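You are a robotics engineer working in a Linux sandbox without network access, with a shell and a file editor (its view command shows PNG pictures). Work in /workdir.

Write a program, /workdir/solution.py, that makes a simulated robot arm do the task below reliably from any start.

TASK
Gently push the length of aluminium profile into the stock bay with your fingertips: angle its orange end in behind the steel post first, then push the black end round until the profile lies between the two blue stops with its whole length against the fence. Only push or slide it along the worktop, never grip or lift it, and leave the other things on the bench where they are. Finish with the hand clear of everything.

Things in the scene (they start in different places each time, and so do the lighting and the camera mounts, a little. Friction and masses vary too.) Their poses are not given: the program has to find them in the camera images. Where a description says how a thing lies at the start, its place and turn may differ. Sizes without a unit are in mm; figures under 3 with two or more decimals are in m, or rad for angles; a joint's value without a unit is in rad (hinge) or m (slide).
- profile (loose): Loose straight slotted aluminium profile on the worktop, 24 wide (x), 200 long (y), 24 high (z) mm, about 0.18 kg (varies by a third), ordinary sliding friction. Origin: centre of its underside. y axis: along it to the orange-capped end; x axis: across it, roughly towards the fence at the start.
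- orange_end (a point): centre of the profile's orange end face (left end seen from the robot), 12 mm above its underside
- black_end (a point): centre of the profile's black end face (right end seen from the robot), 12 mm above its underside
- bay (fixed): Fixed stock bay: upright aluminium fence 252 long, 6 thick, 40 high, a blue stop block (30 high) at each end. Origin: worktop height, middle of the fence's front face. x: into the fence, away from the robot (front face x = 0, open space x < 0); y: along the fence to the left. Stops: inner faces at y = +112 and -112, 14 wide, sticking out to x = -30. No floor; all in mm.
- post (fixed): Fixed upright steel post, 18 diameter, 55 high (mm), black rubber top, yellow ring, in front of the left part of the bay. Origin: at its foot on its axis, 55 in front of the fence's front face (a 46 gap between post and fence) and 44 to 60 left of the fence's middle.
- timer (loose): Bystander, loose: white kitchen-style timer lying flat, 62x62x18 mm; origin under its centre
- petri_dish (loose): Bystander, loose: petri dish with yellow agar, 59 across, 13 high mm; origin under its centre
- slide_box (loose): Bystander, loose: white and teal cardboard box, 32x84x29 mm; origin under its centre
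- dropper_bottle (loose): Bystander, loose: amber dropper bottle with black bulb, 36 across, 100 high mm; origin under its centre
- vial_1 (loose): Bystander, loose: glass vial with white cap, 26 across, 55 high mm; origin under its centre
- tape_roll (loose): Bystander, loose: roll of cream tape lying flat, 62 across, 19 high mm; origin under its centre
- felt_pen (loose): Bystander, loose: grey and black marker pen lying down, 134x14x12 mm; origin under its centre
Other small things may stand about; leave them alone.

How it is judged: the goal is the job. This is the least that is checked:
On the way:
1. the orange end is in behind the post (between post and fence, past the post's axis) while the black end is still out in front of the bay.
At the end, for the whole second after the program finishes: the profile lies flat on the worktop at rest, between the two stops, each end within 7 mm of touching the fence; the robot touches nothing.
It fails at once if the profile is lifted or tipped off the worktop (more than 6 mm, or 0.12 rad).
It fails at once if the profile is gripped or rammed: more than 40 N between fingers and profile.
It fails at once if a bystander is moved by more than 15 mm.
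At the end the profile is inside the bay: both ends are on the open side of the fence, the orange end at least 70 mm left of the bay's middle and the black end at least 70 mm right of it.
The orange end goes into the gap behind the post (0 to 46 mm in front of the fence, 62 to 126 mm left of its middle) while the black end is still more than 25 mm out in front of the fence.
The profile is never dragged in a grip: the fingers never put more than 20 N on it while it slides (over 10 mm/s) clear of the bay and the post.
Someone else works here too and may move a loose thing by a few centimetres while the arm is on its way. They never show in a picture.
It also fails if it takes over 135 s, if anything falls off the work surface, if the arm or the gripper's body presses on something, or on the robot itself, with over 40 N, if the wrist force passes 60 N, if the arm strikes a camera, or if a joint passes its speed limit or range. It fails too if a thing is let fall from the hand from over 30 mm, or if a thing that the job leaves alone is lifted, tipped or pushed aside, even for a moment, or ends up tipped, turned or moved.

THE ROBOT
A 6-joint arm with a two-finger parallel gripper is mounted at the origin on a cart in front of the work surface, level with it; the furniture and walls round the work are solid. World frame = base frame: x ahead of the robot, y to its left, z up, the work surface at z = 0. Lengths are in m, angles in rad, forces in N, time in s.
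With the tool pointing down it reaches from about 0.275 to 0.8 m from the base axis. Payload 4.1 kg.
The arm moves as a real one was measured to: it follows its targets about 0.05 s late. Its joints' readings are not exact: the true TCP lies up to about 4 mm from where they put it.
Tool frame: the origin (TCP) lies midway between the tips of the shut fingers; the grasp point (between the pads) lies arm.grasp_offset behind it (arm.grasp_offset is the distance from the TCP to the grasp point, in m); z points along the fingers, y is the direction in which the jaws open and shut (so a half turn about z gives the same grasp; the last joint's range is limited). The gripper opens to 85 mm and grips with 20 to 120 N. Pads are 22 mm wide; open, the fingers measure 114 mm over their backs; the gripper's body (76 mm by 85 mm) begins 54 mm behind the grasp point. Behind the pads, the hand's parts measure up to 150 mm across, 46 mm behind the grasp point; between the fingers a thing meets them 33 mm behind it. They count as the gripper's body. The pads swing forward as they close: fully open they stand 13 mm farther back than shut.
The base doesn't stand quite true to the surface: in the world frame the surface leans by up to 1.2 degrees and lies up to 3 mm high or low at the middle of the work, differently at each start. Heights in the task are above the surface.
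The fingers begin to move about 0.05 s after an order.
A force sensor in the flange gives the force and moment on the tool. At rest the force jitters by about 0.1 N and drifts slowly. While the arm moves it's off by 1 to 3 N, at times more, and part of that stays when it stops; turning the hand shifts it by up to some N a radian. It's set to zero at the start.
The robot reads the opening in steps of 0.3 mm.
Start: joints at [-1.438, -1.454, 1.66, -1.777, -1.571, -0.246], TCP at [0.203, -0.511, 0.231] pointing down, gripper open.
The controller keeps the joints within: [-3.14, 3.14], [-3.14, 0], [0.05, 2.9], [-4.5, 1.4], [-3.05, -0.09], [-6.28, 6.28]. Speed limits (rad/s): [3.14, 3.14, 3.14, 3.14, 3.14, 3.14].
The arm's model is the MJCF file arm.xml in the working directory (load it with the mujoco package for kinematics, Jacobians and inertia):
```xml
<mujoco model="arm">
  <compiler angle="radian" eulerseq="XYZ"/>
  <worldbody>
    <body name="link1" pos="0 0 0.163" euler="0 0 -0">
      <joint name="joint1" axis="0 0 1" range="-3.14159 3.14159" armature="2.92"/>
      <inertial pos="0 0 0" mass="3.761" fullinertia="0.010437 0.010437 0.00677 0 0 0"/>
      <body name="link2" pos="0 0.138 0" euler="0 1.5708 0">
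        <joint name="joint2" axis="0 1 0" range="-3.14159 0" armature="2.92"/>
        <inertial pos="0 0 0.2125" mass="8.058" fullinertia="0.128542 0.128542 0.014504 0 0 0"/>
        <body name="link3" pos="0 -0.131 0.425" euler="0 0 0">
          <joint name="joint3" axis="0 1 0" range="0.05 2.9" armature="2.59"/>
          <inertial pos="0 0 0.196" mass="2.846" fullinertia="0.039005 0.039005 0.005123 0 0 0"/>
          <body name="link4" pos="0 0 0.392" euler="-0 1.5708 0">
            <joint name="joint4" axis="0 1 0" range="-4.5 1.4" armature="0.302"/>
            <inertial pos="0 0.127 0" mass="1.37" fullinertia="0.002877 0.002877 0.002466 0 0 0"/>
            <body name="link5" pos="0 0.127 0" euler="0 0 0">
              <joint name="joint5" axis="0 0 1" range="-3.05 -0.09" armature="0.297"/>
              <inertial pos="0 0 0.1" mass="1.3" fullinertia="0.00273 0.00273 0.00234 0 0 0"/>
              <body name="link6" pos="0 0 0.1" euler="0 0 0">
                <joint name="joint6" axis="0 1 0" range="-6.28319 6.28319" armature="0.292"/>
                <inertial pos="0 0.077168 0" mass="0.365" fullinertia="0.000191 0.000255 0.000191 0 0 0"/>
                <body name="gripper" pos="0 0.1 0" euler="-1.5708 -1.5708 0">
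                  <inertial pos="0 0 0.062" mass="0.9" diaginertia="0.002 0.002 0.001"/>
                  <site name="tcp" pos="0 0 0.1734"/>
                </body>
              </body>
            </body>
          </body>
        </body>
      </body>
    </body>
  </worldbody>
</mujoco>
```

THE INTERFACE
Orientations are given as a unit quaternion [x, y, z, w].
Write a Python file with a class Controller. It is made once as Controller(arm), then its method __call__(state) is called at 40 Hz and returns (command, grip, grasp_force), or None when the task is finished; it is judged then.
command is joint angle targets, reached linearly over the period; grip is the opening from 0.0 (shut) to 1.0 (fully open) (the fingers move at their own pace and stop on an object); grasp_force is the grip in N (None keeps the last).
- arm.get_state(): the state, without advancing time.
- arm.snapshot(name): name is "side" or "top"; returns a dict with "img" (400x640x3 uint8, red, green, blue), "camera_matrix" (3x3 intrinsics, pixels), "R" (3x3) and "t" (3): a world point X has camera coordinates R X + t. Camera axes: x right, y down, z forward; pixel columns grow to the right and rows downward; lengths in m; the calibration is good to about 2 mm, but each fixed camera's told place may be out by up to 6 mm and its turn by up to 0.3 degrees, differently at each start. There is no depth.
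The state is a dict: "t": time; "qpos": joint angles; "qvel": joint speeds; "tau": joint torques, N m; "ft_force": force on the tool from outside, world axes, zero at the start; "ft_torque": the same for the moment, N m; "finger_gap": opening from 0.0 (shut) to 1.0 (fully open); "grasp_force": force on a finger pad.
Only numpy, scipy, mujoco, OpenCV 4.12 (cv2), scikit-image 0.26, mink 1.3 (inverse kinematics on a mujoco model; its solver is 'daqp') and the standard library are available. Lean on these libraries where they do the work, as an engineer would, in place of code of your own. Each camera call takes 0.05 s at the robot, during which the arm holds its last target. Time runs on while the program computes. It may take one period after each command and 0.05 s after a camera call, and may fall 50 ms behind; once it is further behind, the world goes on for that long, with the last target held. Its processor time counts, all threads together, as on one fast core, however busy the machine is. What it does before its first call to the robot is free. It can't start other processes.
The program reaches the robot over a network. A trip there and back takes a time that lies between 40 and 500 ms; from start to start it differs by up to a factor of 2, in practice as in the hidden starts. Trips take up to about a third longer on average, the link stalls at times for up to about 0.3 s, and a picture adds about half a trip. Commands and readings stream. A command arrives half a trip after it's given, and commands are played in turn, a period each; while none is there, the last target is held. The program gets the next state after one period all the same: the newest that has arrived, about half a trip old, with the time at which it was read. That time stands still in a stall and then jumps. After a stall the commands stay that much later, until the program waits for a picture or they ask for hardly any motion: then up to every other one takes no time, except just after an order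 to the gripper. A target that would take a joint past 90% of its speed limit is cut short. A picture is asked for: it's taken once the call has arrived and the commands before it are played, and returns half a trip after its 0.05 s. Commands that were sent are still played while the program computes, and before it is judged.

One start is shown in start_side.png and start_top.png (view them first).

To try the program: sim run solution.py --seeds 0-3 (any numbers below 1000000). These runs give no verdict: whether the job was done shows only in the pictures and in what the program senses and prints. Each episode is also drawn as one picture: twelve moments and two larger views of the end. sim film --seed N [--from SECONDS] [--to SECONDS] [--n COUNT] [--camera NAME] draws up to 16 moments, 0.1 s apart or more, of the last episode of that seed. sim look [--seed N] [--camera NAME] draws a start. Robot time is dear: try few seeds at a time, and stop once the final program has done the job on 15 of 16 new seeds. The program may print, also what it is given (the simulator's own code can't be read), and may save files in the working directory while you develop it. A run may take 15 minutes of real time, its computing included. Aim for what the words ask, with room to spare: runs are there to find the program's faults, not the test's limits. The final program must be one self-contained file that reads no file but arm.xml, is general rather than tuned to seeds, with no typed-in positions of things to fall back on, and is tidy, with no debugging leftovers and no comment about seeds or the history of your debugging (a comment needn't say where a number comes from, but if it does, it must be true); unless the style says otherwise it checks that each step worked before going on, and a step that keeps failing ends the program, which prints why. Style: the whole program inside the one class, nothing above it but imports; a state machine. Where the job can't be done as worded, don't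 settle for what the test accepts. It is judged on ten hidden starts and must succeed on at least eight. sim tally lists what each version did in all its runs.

View /workdir/start_side.png

View /workdir/start_top.png

```bash
cd /workdir; ls -la; sim --help; sim run --help; sim look --help; sim film --help; nproc
```

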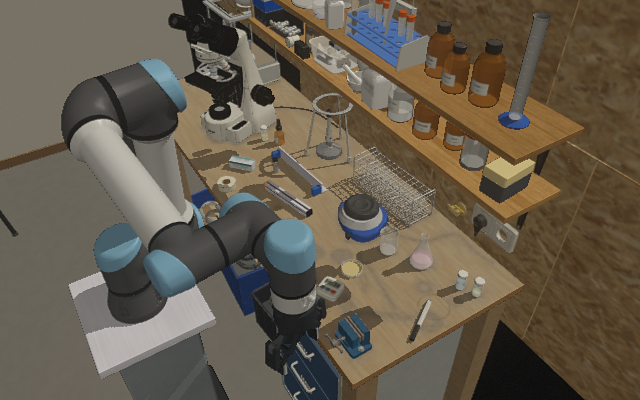

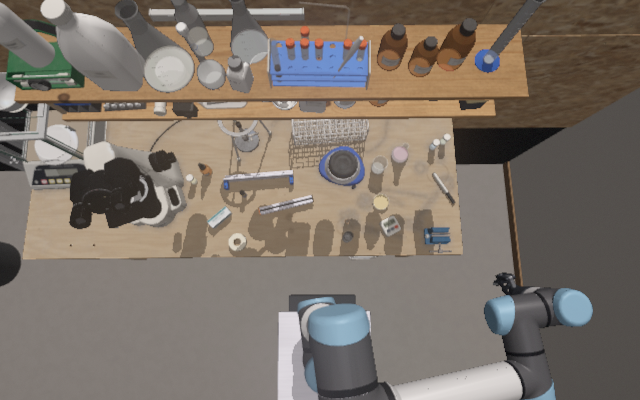

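```text
total 700
drwxr-xr-x  3 agent agent   4096 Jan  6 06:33 .
drwxr-xr-x 23 root  root    4096 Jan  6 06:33 ..
-rw-r--r--  1 agent agent   1908 Jan  1  1970 arm.xml
drwxr-xr-x  2 agent agent   4096 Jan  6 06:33 pics
-rw-r--r--  1 agent agent 378933 Jan  1  1970 start_side.png
-rw-r--r--  1 agent agent 318464 Jan  1  1970 start_top.png
usage: sim [-h] {run,look,film,tally} ...

positional arguments:
  {run,look,film,tally}

options:
  -h, --help            show this help message and exit
usage: sim run [-h] [--seeds SEEDS] [--film] program

positional arguments:
  program

options:
  -h, --help     show this help message and exit
  --seeds SEEDS
  --film
usage: sim look [-h] [--seed SEED] [--camera CAMERA]

options:
  -h, --help       show this help message and exit
  --seed SEED
  --camera CAMERA
usage: sim film [-h] [--seed SEED] [--from START] [--to STOP] [--n N]
                [--camera CAMERA]

options:
  -h, --help       show this help message and exit
  --seed SEED
  --from START
  --to STOP
  --n N
  --camera CAMERA
4
```

```bash
cd /workdir; for s in 0 1 2; do sim look --seed $s; done; ls -la . pics; python -c "
import cv2
a=cv2.imread('start_top.png');b=cv2.imread('start_side.png')
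A=cv2.resize(a[140:260,180:340],None,fx=7,fy=7,interpolation=cv2.INTER_CUBIC)
B=cv2.resize(b[120:240,200:360],None,fx=7,fy=7,interpolation=cv2.INTER_CUBIC)
cv2.imwrite('/tmp/z.png',cv2.vconcat([A,B]))"
```

View /tmp/z.png

```text
picture: /workdir/pics/look_1.png
picture: /workdir/pics/look_2.png
picture: /workdir/pics/look_3.png
.:
total 700
drwxr-xr-x  3 agent agent   4096 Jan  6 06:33 .
drwxr-xr-x 23 root  root    4096 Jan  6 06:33 ..
-rw-r--r--  1 agent agent   1908 Jan  1  1970 arm.xml
drwxr-xr-x  2 agent agent   4096 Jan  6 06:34 pics
-rw-r--r--  1 agent agent 378933 Jan  1  1970 start_side.png
-rw-r--r--  1 agent agent 318464 Jan  1  1970 start_top.png

pics:
total 1160
drwxr-xr-x 2 agent agent   4096 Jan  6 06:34 .
drwxr-xr-x 3 agent agent   4096 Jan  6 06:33 ..
-rw-r--r-- 1 agent agent 386558 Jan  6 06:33 look_1.png
-rw-r--r-- 1 agent agent 389456 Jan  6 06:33 look_2.png
-rw-r--r-- 1 agent agent 395315 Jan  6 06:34 look_3.png
```

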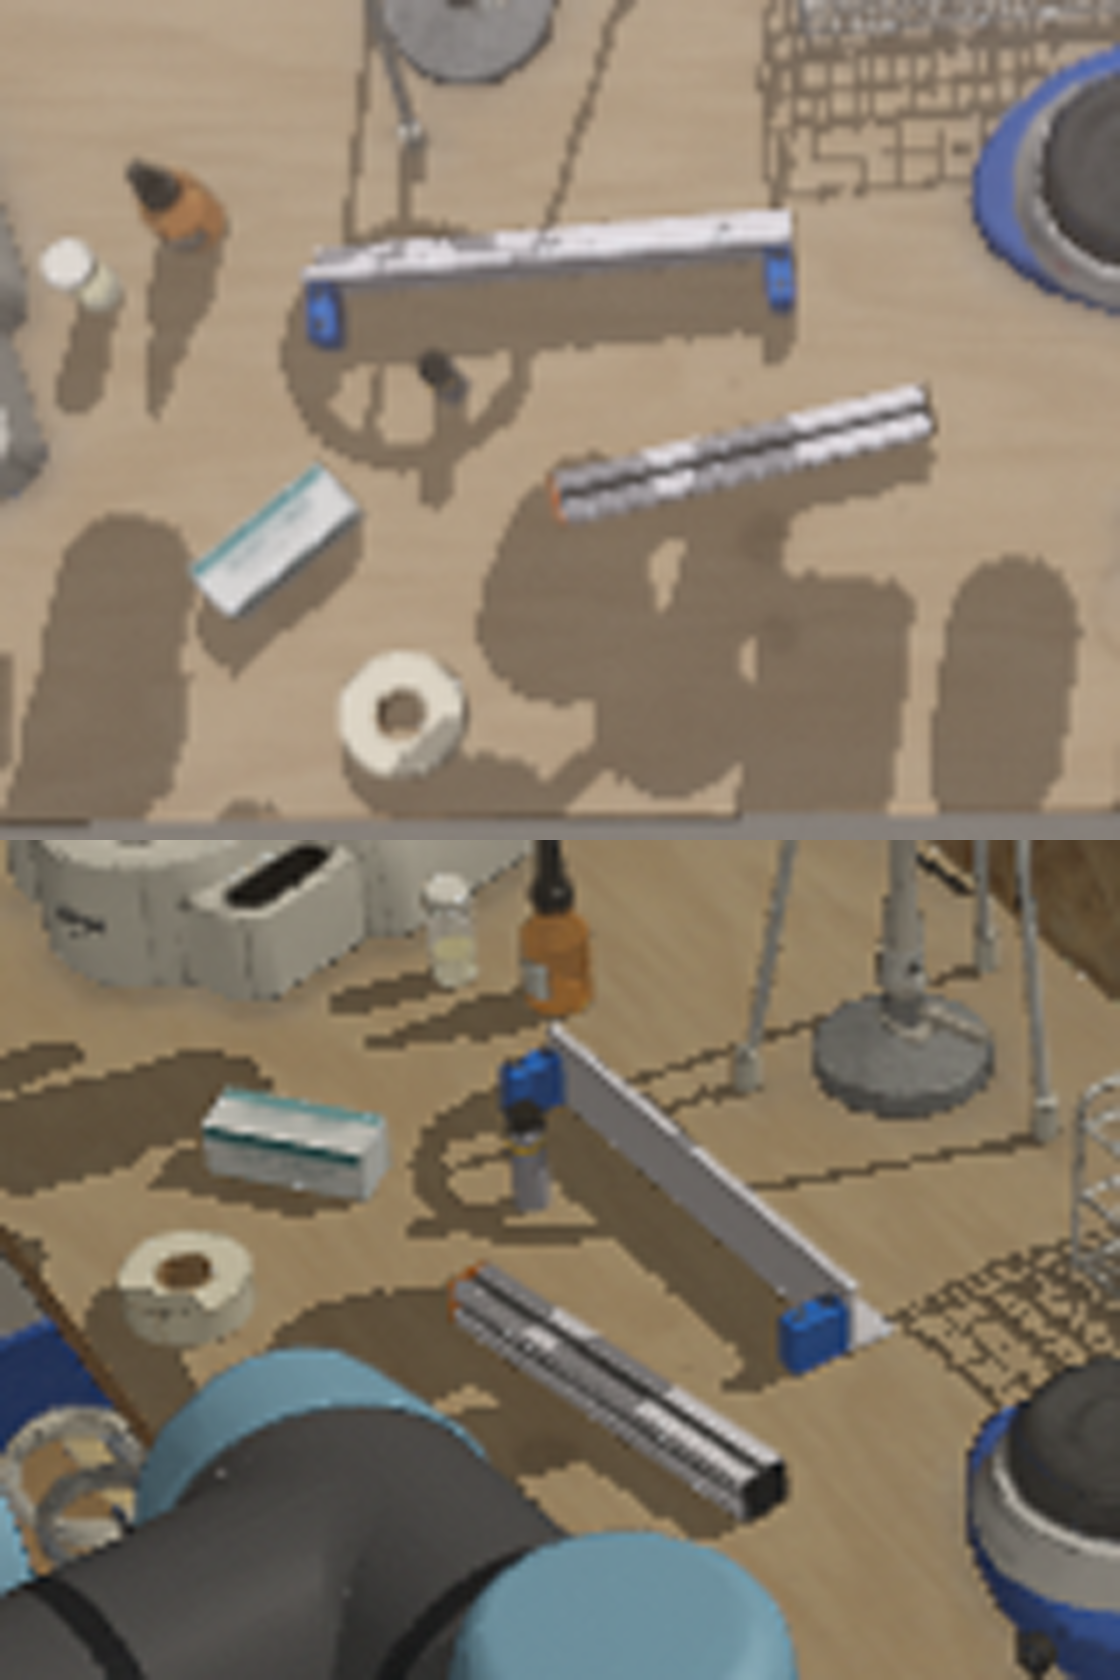

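```bash
cd /workdir; mkdir -p data; cat > grab.py <<'E'
import numpy as np, pickle, time, os
class Controller:
    def __init__(s, arm): s.arm=arm
    def __call__(s, st):
        t0=s.arm.get_state()['t']
        d={n:s.arm.snapshot(n) for n in ('top','side')}
        d['st']=st
        print(t0, s.arm.get_state()['t'], s.arm.grasp_offset, [a for a in dir(s.arm) if a[0]!='_'])
        k=len(os.listdir('data'))
        pickle.dump(d,open('data/s%03d.pkl'%k,'wb'))
        return None
E
time sim run grab.py --seeds 0-11; ls data pics
```

```text
seed 0: ran (2.26 s)
  peaks (forces smoothed over 0.04 s; joint_speed as a share of its limit): {'wrist_N': 0.02, 'joint_speed': 0.0}
  printed:
    0.0 0.8083 0.0187 ['MotionError', 'get_state', 'grasp_offset', 'snapshot']
seed 1: ran (2.42 s)
  peaks (forces smoothed over 0.04 s; joint_speed as a share of its limit): {'wrist_N': 0.02, 'joint_speed': 0.0}
  printed:
    0.0 0.9667 0.0187 ['MotionError', 'get_state', 'grasp_offset', 'snapshot']
seed 2: ran (2.74 s)
  peaks (forces smoothed over 0.04 s; joint_speed as a share of its limit): {'wrist_N': 0.02, 'joint_speed': 0.0}
  printed:
    0.0 1.2083 0.0187 ['MotionError', 'get_state', 'grasp_offset', 'snapshot']
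seed 3: ran (2.21 s)
  peaks (forces smoothed over 0.04 s; joint_speed as a share of its limit): {'wrist_N': 0.02, 'joint_speed': 0.0}
  printed:
    0.0 0.7833 0.0187 ['MotionError', 'get_state', 'grasp_offset', 'snapshot']
seed 4: ran (2.51 s)
  peaks (forces smoothed over 0.04 s; joint_speed as a share of its limit): {'wrist_N': 0.02, 'joint_speed': 0.0}
  printed:
    0.0 1.0083 0.0187 ['MotionError', 'get_state', 'grasp_offset', 'snapshot']
seed 5: ran (2.33 s)
  peaks (forces smoothed over 0.04 s; joint_speed as a share of its limit): {'wrist_N': 0.02, 'joint_speed': 0.0}
  printed:
    0.0 0.9083 0.0187 ['MotionError', 'get_state', 'grasp_offset', 'snapshot']
seed 6: ran (2.5 s)
  peaks (forces smoothed over 0.04 s; joint_speed as a share of its limit): {'wrist_N': 0.02, 'joint_speed': 0.0}
  printed:
    0.0 0.95 0.0187 ['MotionError', 'get_state', 'grasp_offset', 'snapshot']
seed 7: ran (2.43 s)
  peaks (forces smoothed over 0.04 s; joint_speed as a share of its limit): {'wrist_N': 0.04, 'joint_speed': 0.0}
  printed:
    0.0 0.975 0.0187 ['MotionError', 'get_state', 'grasp_offset', 'snapshot']
seed 8: ran (2.43 s)
  peaks (forces smoothed over 0.04 s; joint_speed as a share of its limit): {'wrist_N': 0.02, 'joint_speed': 0.0}
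  printed:
    0.0 0.9917 0.0187 ['MotionError', 'get_state', 'grasp_offset', 'snapshot']
seed 9: ran (2.34 s)
  peaks (forces smoothed over 0.04 s; joint_speed as a share of its limit): {'wrist_N': 0.03, 'joint_speed': 0.0}
  printed:
    0.0 0.9 0.0187 ['MotionError', 'get_state', 'grasp_offset', 'snapshot']
seed 10: ran (2.23 s)
  peaks (forces smoothed over 0.04 s; joint_speed as a share of its limit): {'wrist_N': 0.02, 'joint_speed': 0.0}
  printed:
    0.0 0.8 0.0187 ['MotionError', 'get_state', 'grasp_offset', 'snapshot']
seed 11: ran (2.18 s)
  peaks (forces smoothed over 0.04 s; joint_speed as a share of its limit): {'wrist_N': 0.03, 'joint_speed': 0.0}
  printed:
    0.0 0.725 0.0187 ['MotionError', 'get_state', 'grasp_offset', 'snapshot']
12 run
data:
s000.pkl
s001.pkl
s002.pkl
s003.pkl
s004.pkl
s005.pkl
s006.pkl
s007.pkl
s008.pkl
s009.pkl
s010.pkl
s011.pkl

pics:
look_1.png
look_2.png
look_3.png

real	0m20.395s
user	0m0.025s
sys	0m0.004s
```

```bash
cd /workdir; cat > view.py <<'E'
import cv2,pickle,glob,numpy as np
np.set_printoptions(precision=3,suppress=True)
def rect(s,z,x0=.25,x1=.75,y0=-.25,y1=.45,res=.00125):
    xs=np.arange(x1,x0,-res);ys=np.arange(y1,y0,-res)
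    X,Y=np.meshgrid(xs,ys,indexing='ij')
    P=np.stack([X,Y,X*0+z],-1)@s['R'].T+s['t'];u=P@s['camera_matrix'].T
    return cv2.remap(s['img'],(u[...,0]/u[...,2]).astype('f'),(u[...,1]/u[...,2]).astype('f'),cv2.INTER_CUBIC)[...,::-1]
if __name__=='__main__':
  T=[];S=[]
  for f in sorted(glob.glob('data/s*.pkl')):
    d=pickle.load(open(f,'rb'))
    for n in('top','side'):
        s=d[n];print(n,-s['R'].T@s['t'],s['R'][2],s['camera_matrix'][[0,1,0,1],[0,1,2,2]])
    T.append(rect(d['top'],.024));S.append(cv2.resize(d['side']['img'][100:300,160:440,::-1],None,fx=2,fy=2,interpolation=cv2.INTER_CUBIC))
  for n,L in(('T',T),('S',S)):
    cv2.imwrite(f'/tmp/{n}.png',cv2.vconcat([cv2.hconcat(L[i:i+3]) for i in range(0,12,3)]))
E
python view.py
```

View /tmp/T.png

View /tmp/S.png

```text
top [0.276 0.024 1.331] [ 0.21   0.009 -0.978] [373.14  373.14  319.267 201.84 ]
side [-0.074 -1.007  1.114] [ 0.38   0.637 -0.67 ] [536.983 536.983 313.661 208.38 ]
top [0.298 0.03  1.327] [ 0.17  -0.008 -0.985] [373.14  373.14  319.267 201.84 ]
side [-0.037 -0.988  1.156] [ 0.356  0.615 -0.704] [536.983 536.983 313.661 208.38 ]
top [0.257 0.002 1.35 ] [ 0.208  0.016 -0.978] [373.14  373.14  319.267 201.84 ]
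side [-0.055 -1.01   1.124] [ 0.377  0.649 -0.66 ] [536.983 536.983 313.661 208.38 ]
top [0.251 0.013 1.339] [ 0.212  0.008 -0.977] [373.14  373.14  319.267 201.84 ]
side [-0.097 -1.003  1.116] [ 0.395  0.631 -0.668] [536.983 536.983 313.661 208.38 ]
top [0.293 0.031 1.326] [ 0.2   -0.013 -0.98 ] [373.14  373.14  319.267 201.84 ]
side [-0.054 -0.984  1.159] [ 0.377  0.619 -0.689] [536.983 536.983 313.661 208.38 ]
top [0.253 0.003 1.349] [ 0.216  0.012 -0.976] [373.14  373.14  319.267 201.84 ]
side [-0.045 -1.019  1.113] [ 0.358  0.656 -0.665] [536.983 536.983 313.661 208.38 ]
top [0.279 0.003 1.357] [ 0.187  0.008 -0.982] [373.14  373.14  319.267 201.84 ]
side [-0.055 -1.003  1.154] [ 0.366  0.635 -0.68 ] [536.983 536.983 313.661 208.38 ]
top [0.265 0.016 1.319] [ 0.203 -0.011 -0.979] [373.14  373.14  319.267 201.84 ]
side [-0.083 -1.031  1.095] [ 0.384  0.653 -0.653] [536.983 536.983 313.661 208.38 ]
top [0.268 0.031 1.35 ] [ 0.207  0.006 -0.978] [373.14  373.14  319.267 201.84 ]
side [-0.04  -1.006  1.144] [ 0.361  0.638 -0.68 ] [536.983 536.983 313.661 208.38 ]
top [0.283 0.013 1.359] [ 0.19  -0.007 -0.982] [373.14  373.14  319.267 201.84 ]
side [-0.044 -0.982  1.124] [ 0.362  0.641 -0.677] [536.983 536.983 313.661 208.38 ]
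top [0.26  0.035 1.343] [ 0.214 -0.016 -0.977] [373.14  373.14  319.267 201.84 ]
side [-0.038 -0.984  1.145] [ 0.37   0.617 -0.694] [536.983 536.983 313.661 208.38 ]
top [0.243 0.034 1.316] [ 0.234 -0.005 -0.972] [373.14  373.14  319.267 201.84 ]
side [-0.077 -0.989  1.126] [ 0.382  0.641 -0.666] [536.983 536.983 313.661 208.38 ]
```

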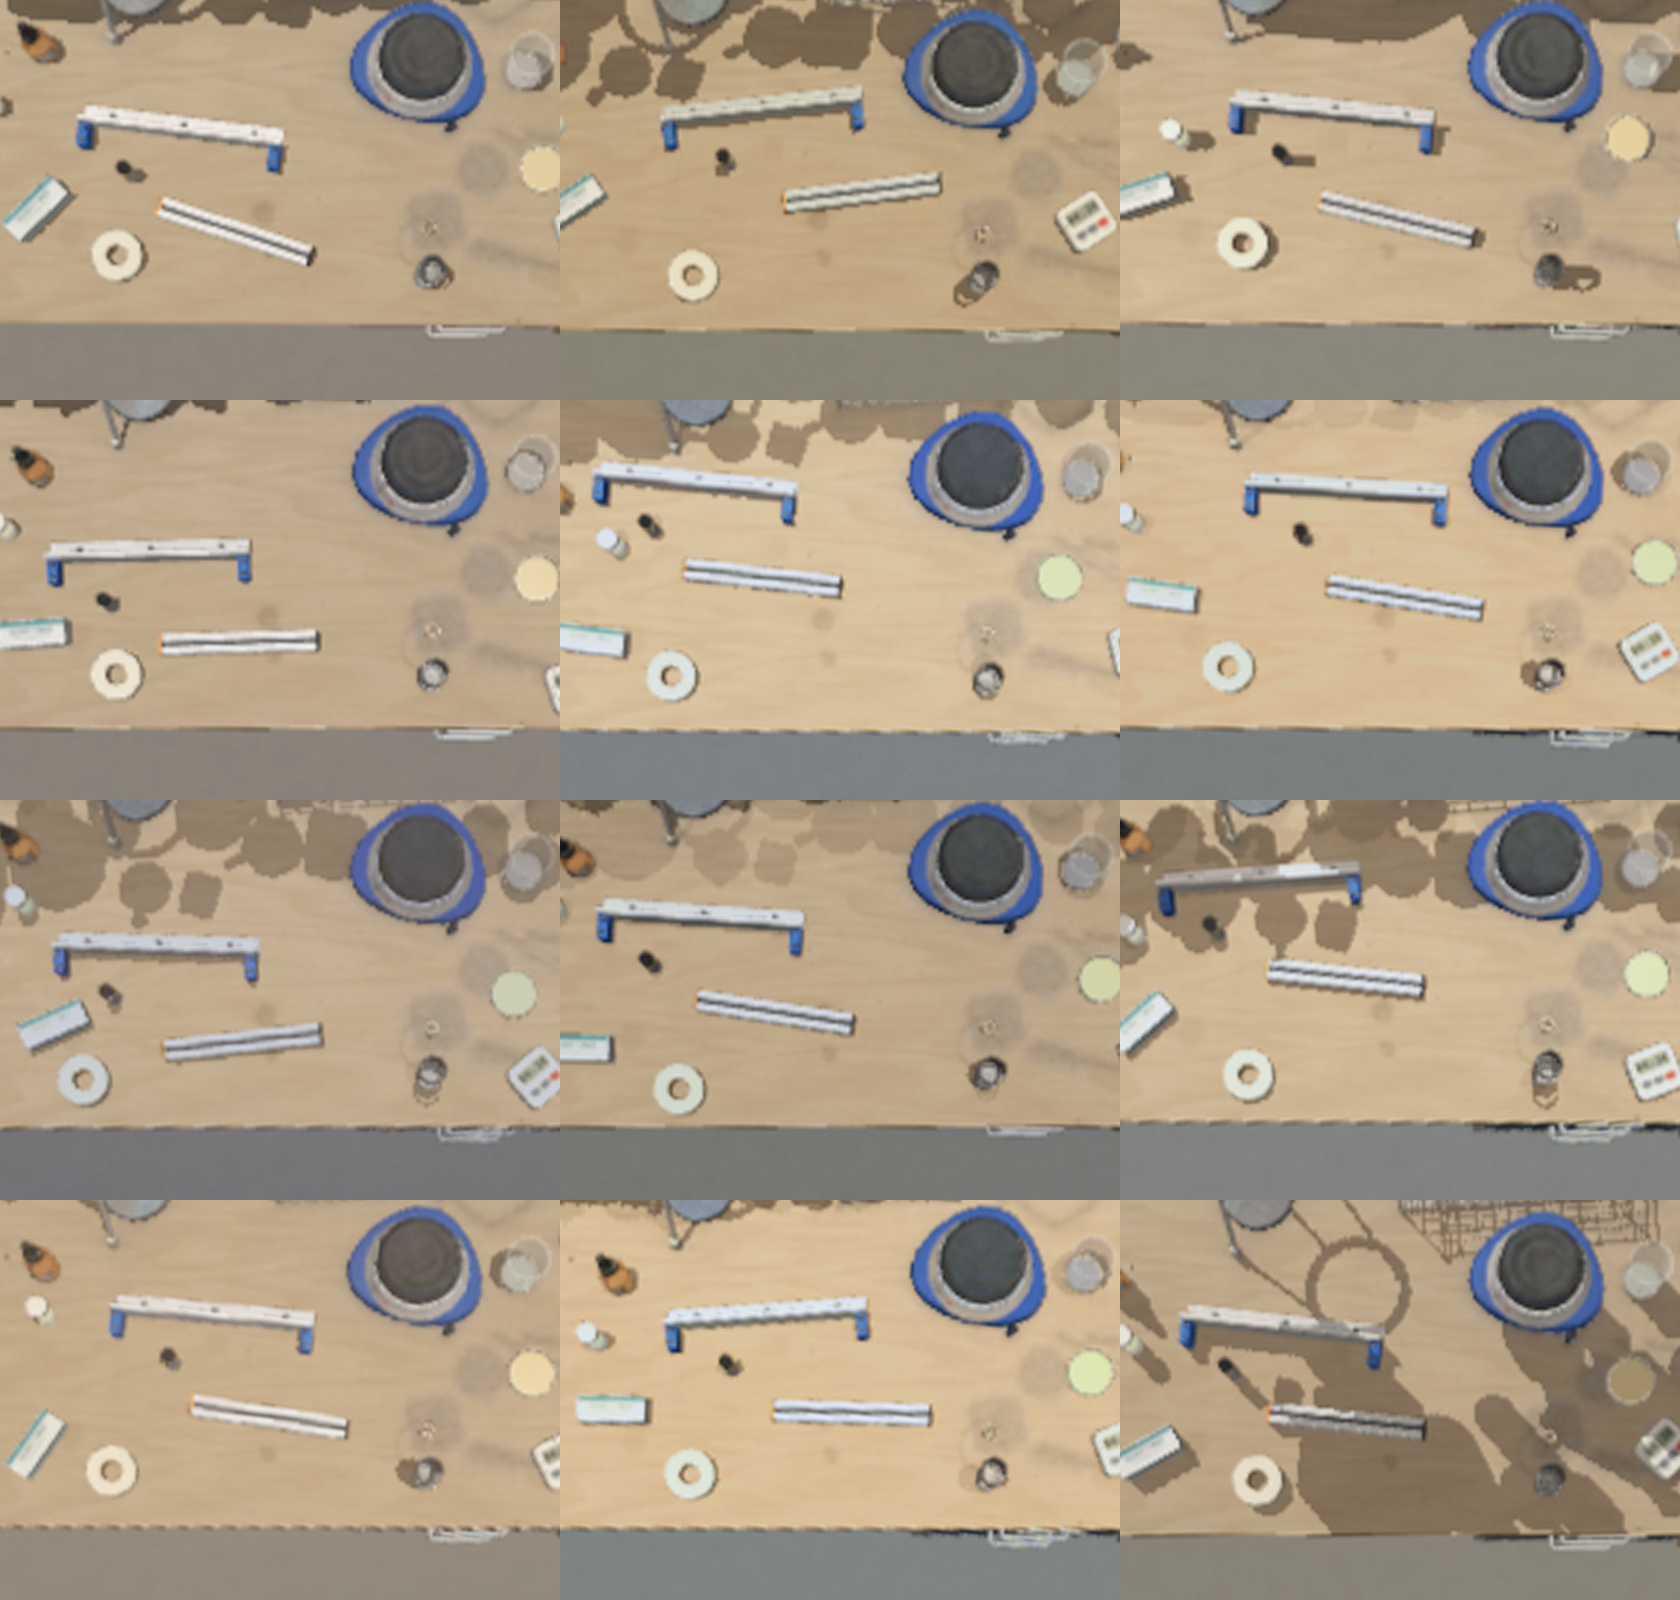

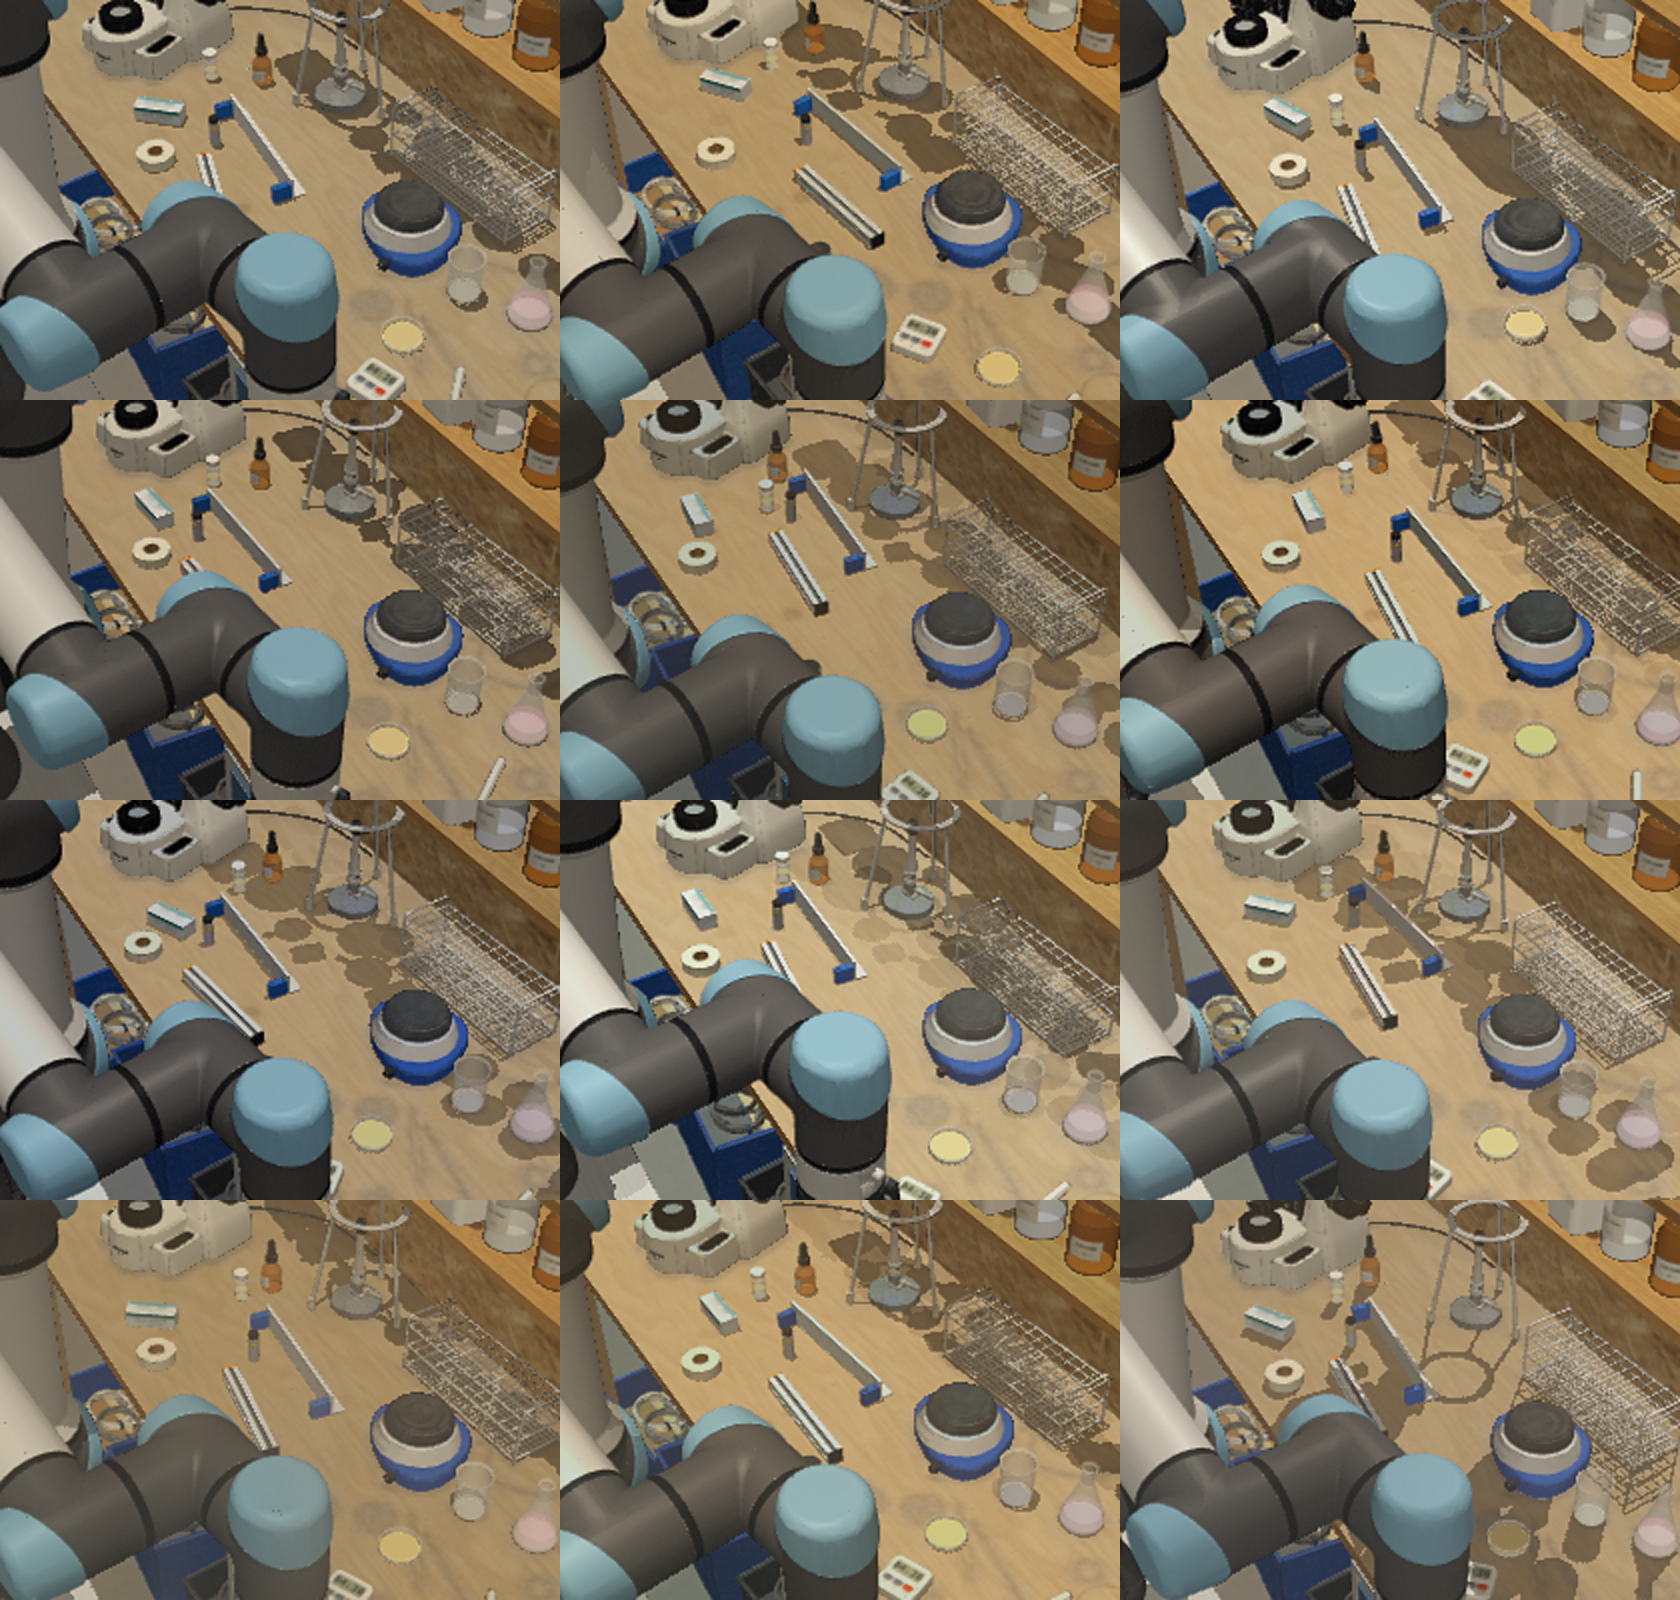

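```bash
cd /workdir; python -c "
import cv2,pickle
L=[]
for k in (0,8,11,10):
    d=pickle.load(open('data/s%03d.pkl'%k,'rb'))
    L.append(cv2.resize(d['top']['img'][150:260,205:375,::-1],None,fx=5,fy=5,interpolation=cv2.INTER_NEAREST))
cv2.imwrite('/tmp/z.png',cv2.vconcat([cv2.hconcat(L[:2]),cv2.hconcat(L[2:])]))
"; sim look --seed 1 --camera foo
```

View /tmp/z.png

```text
refused: cameras: side, top
```

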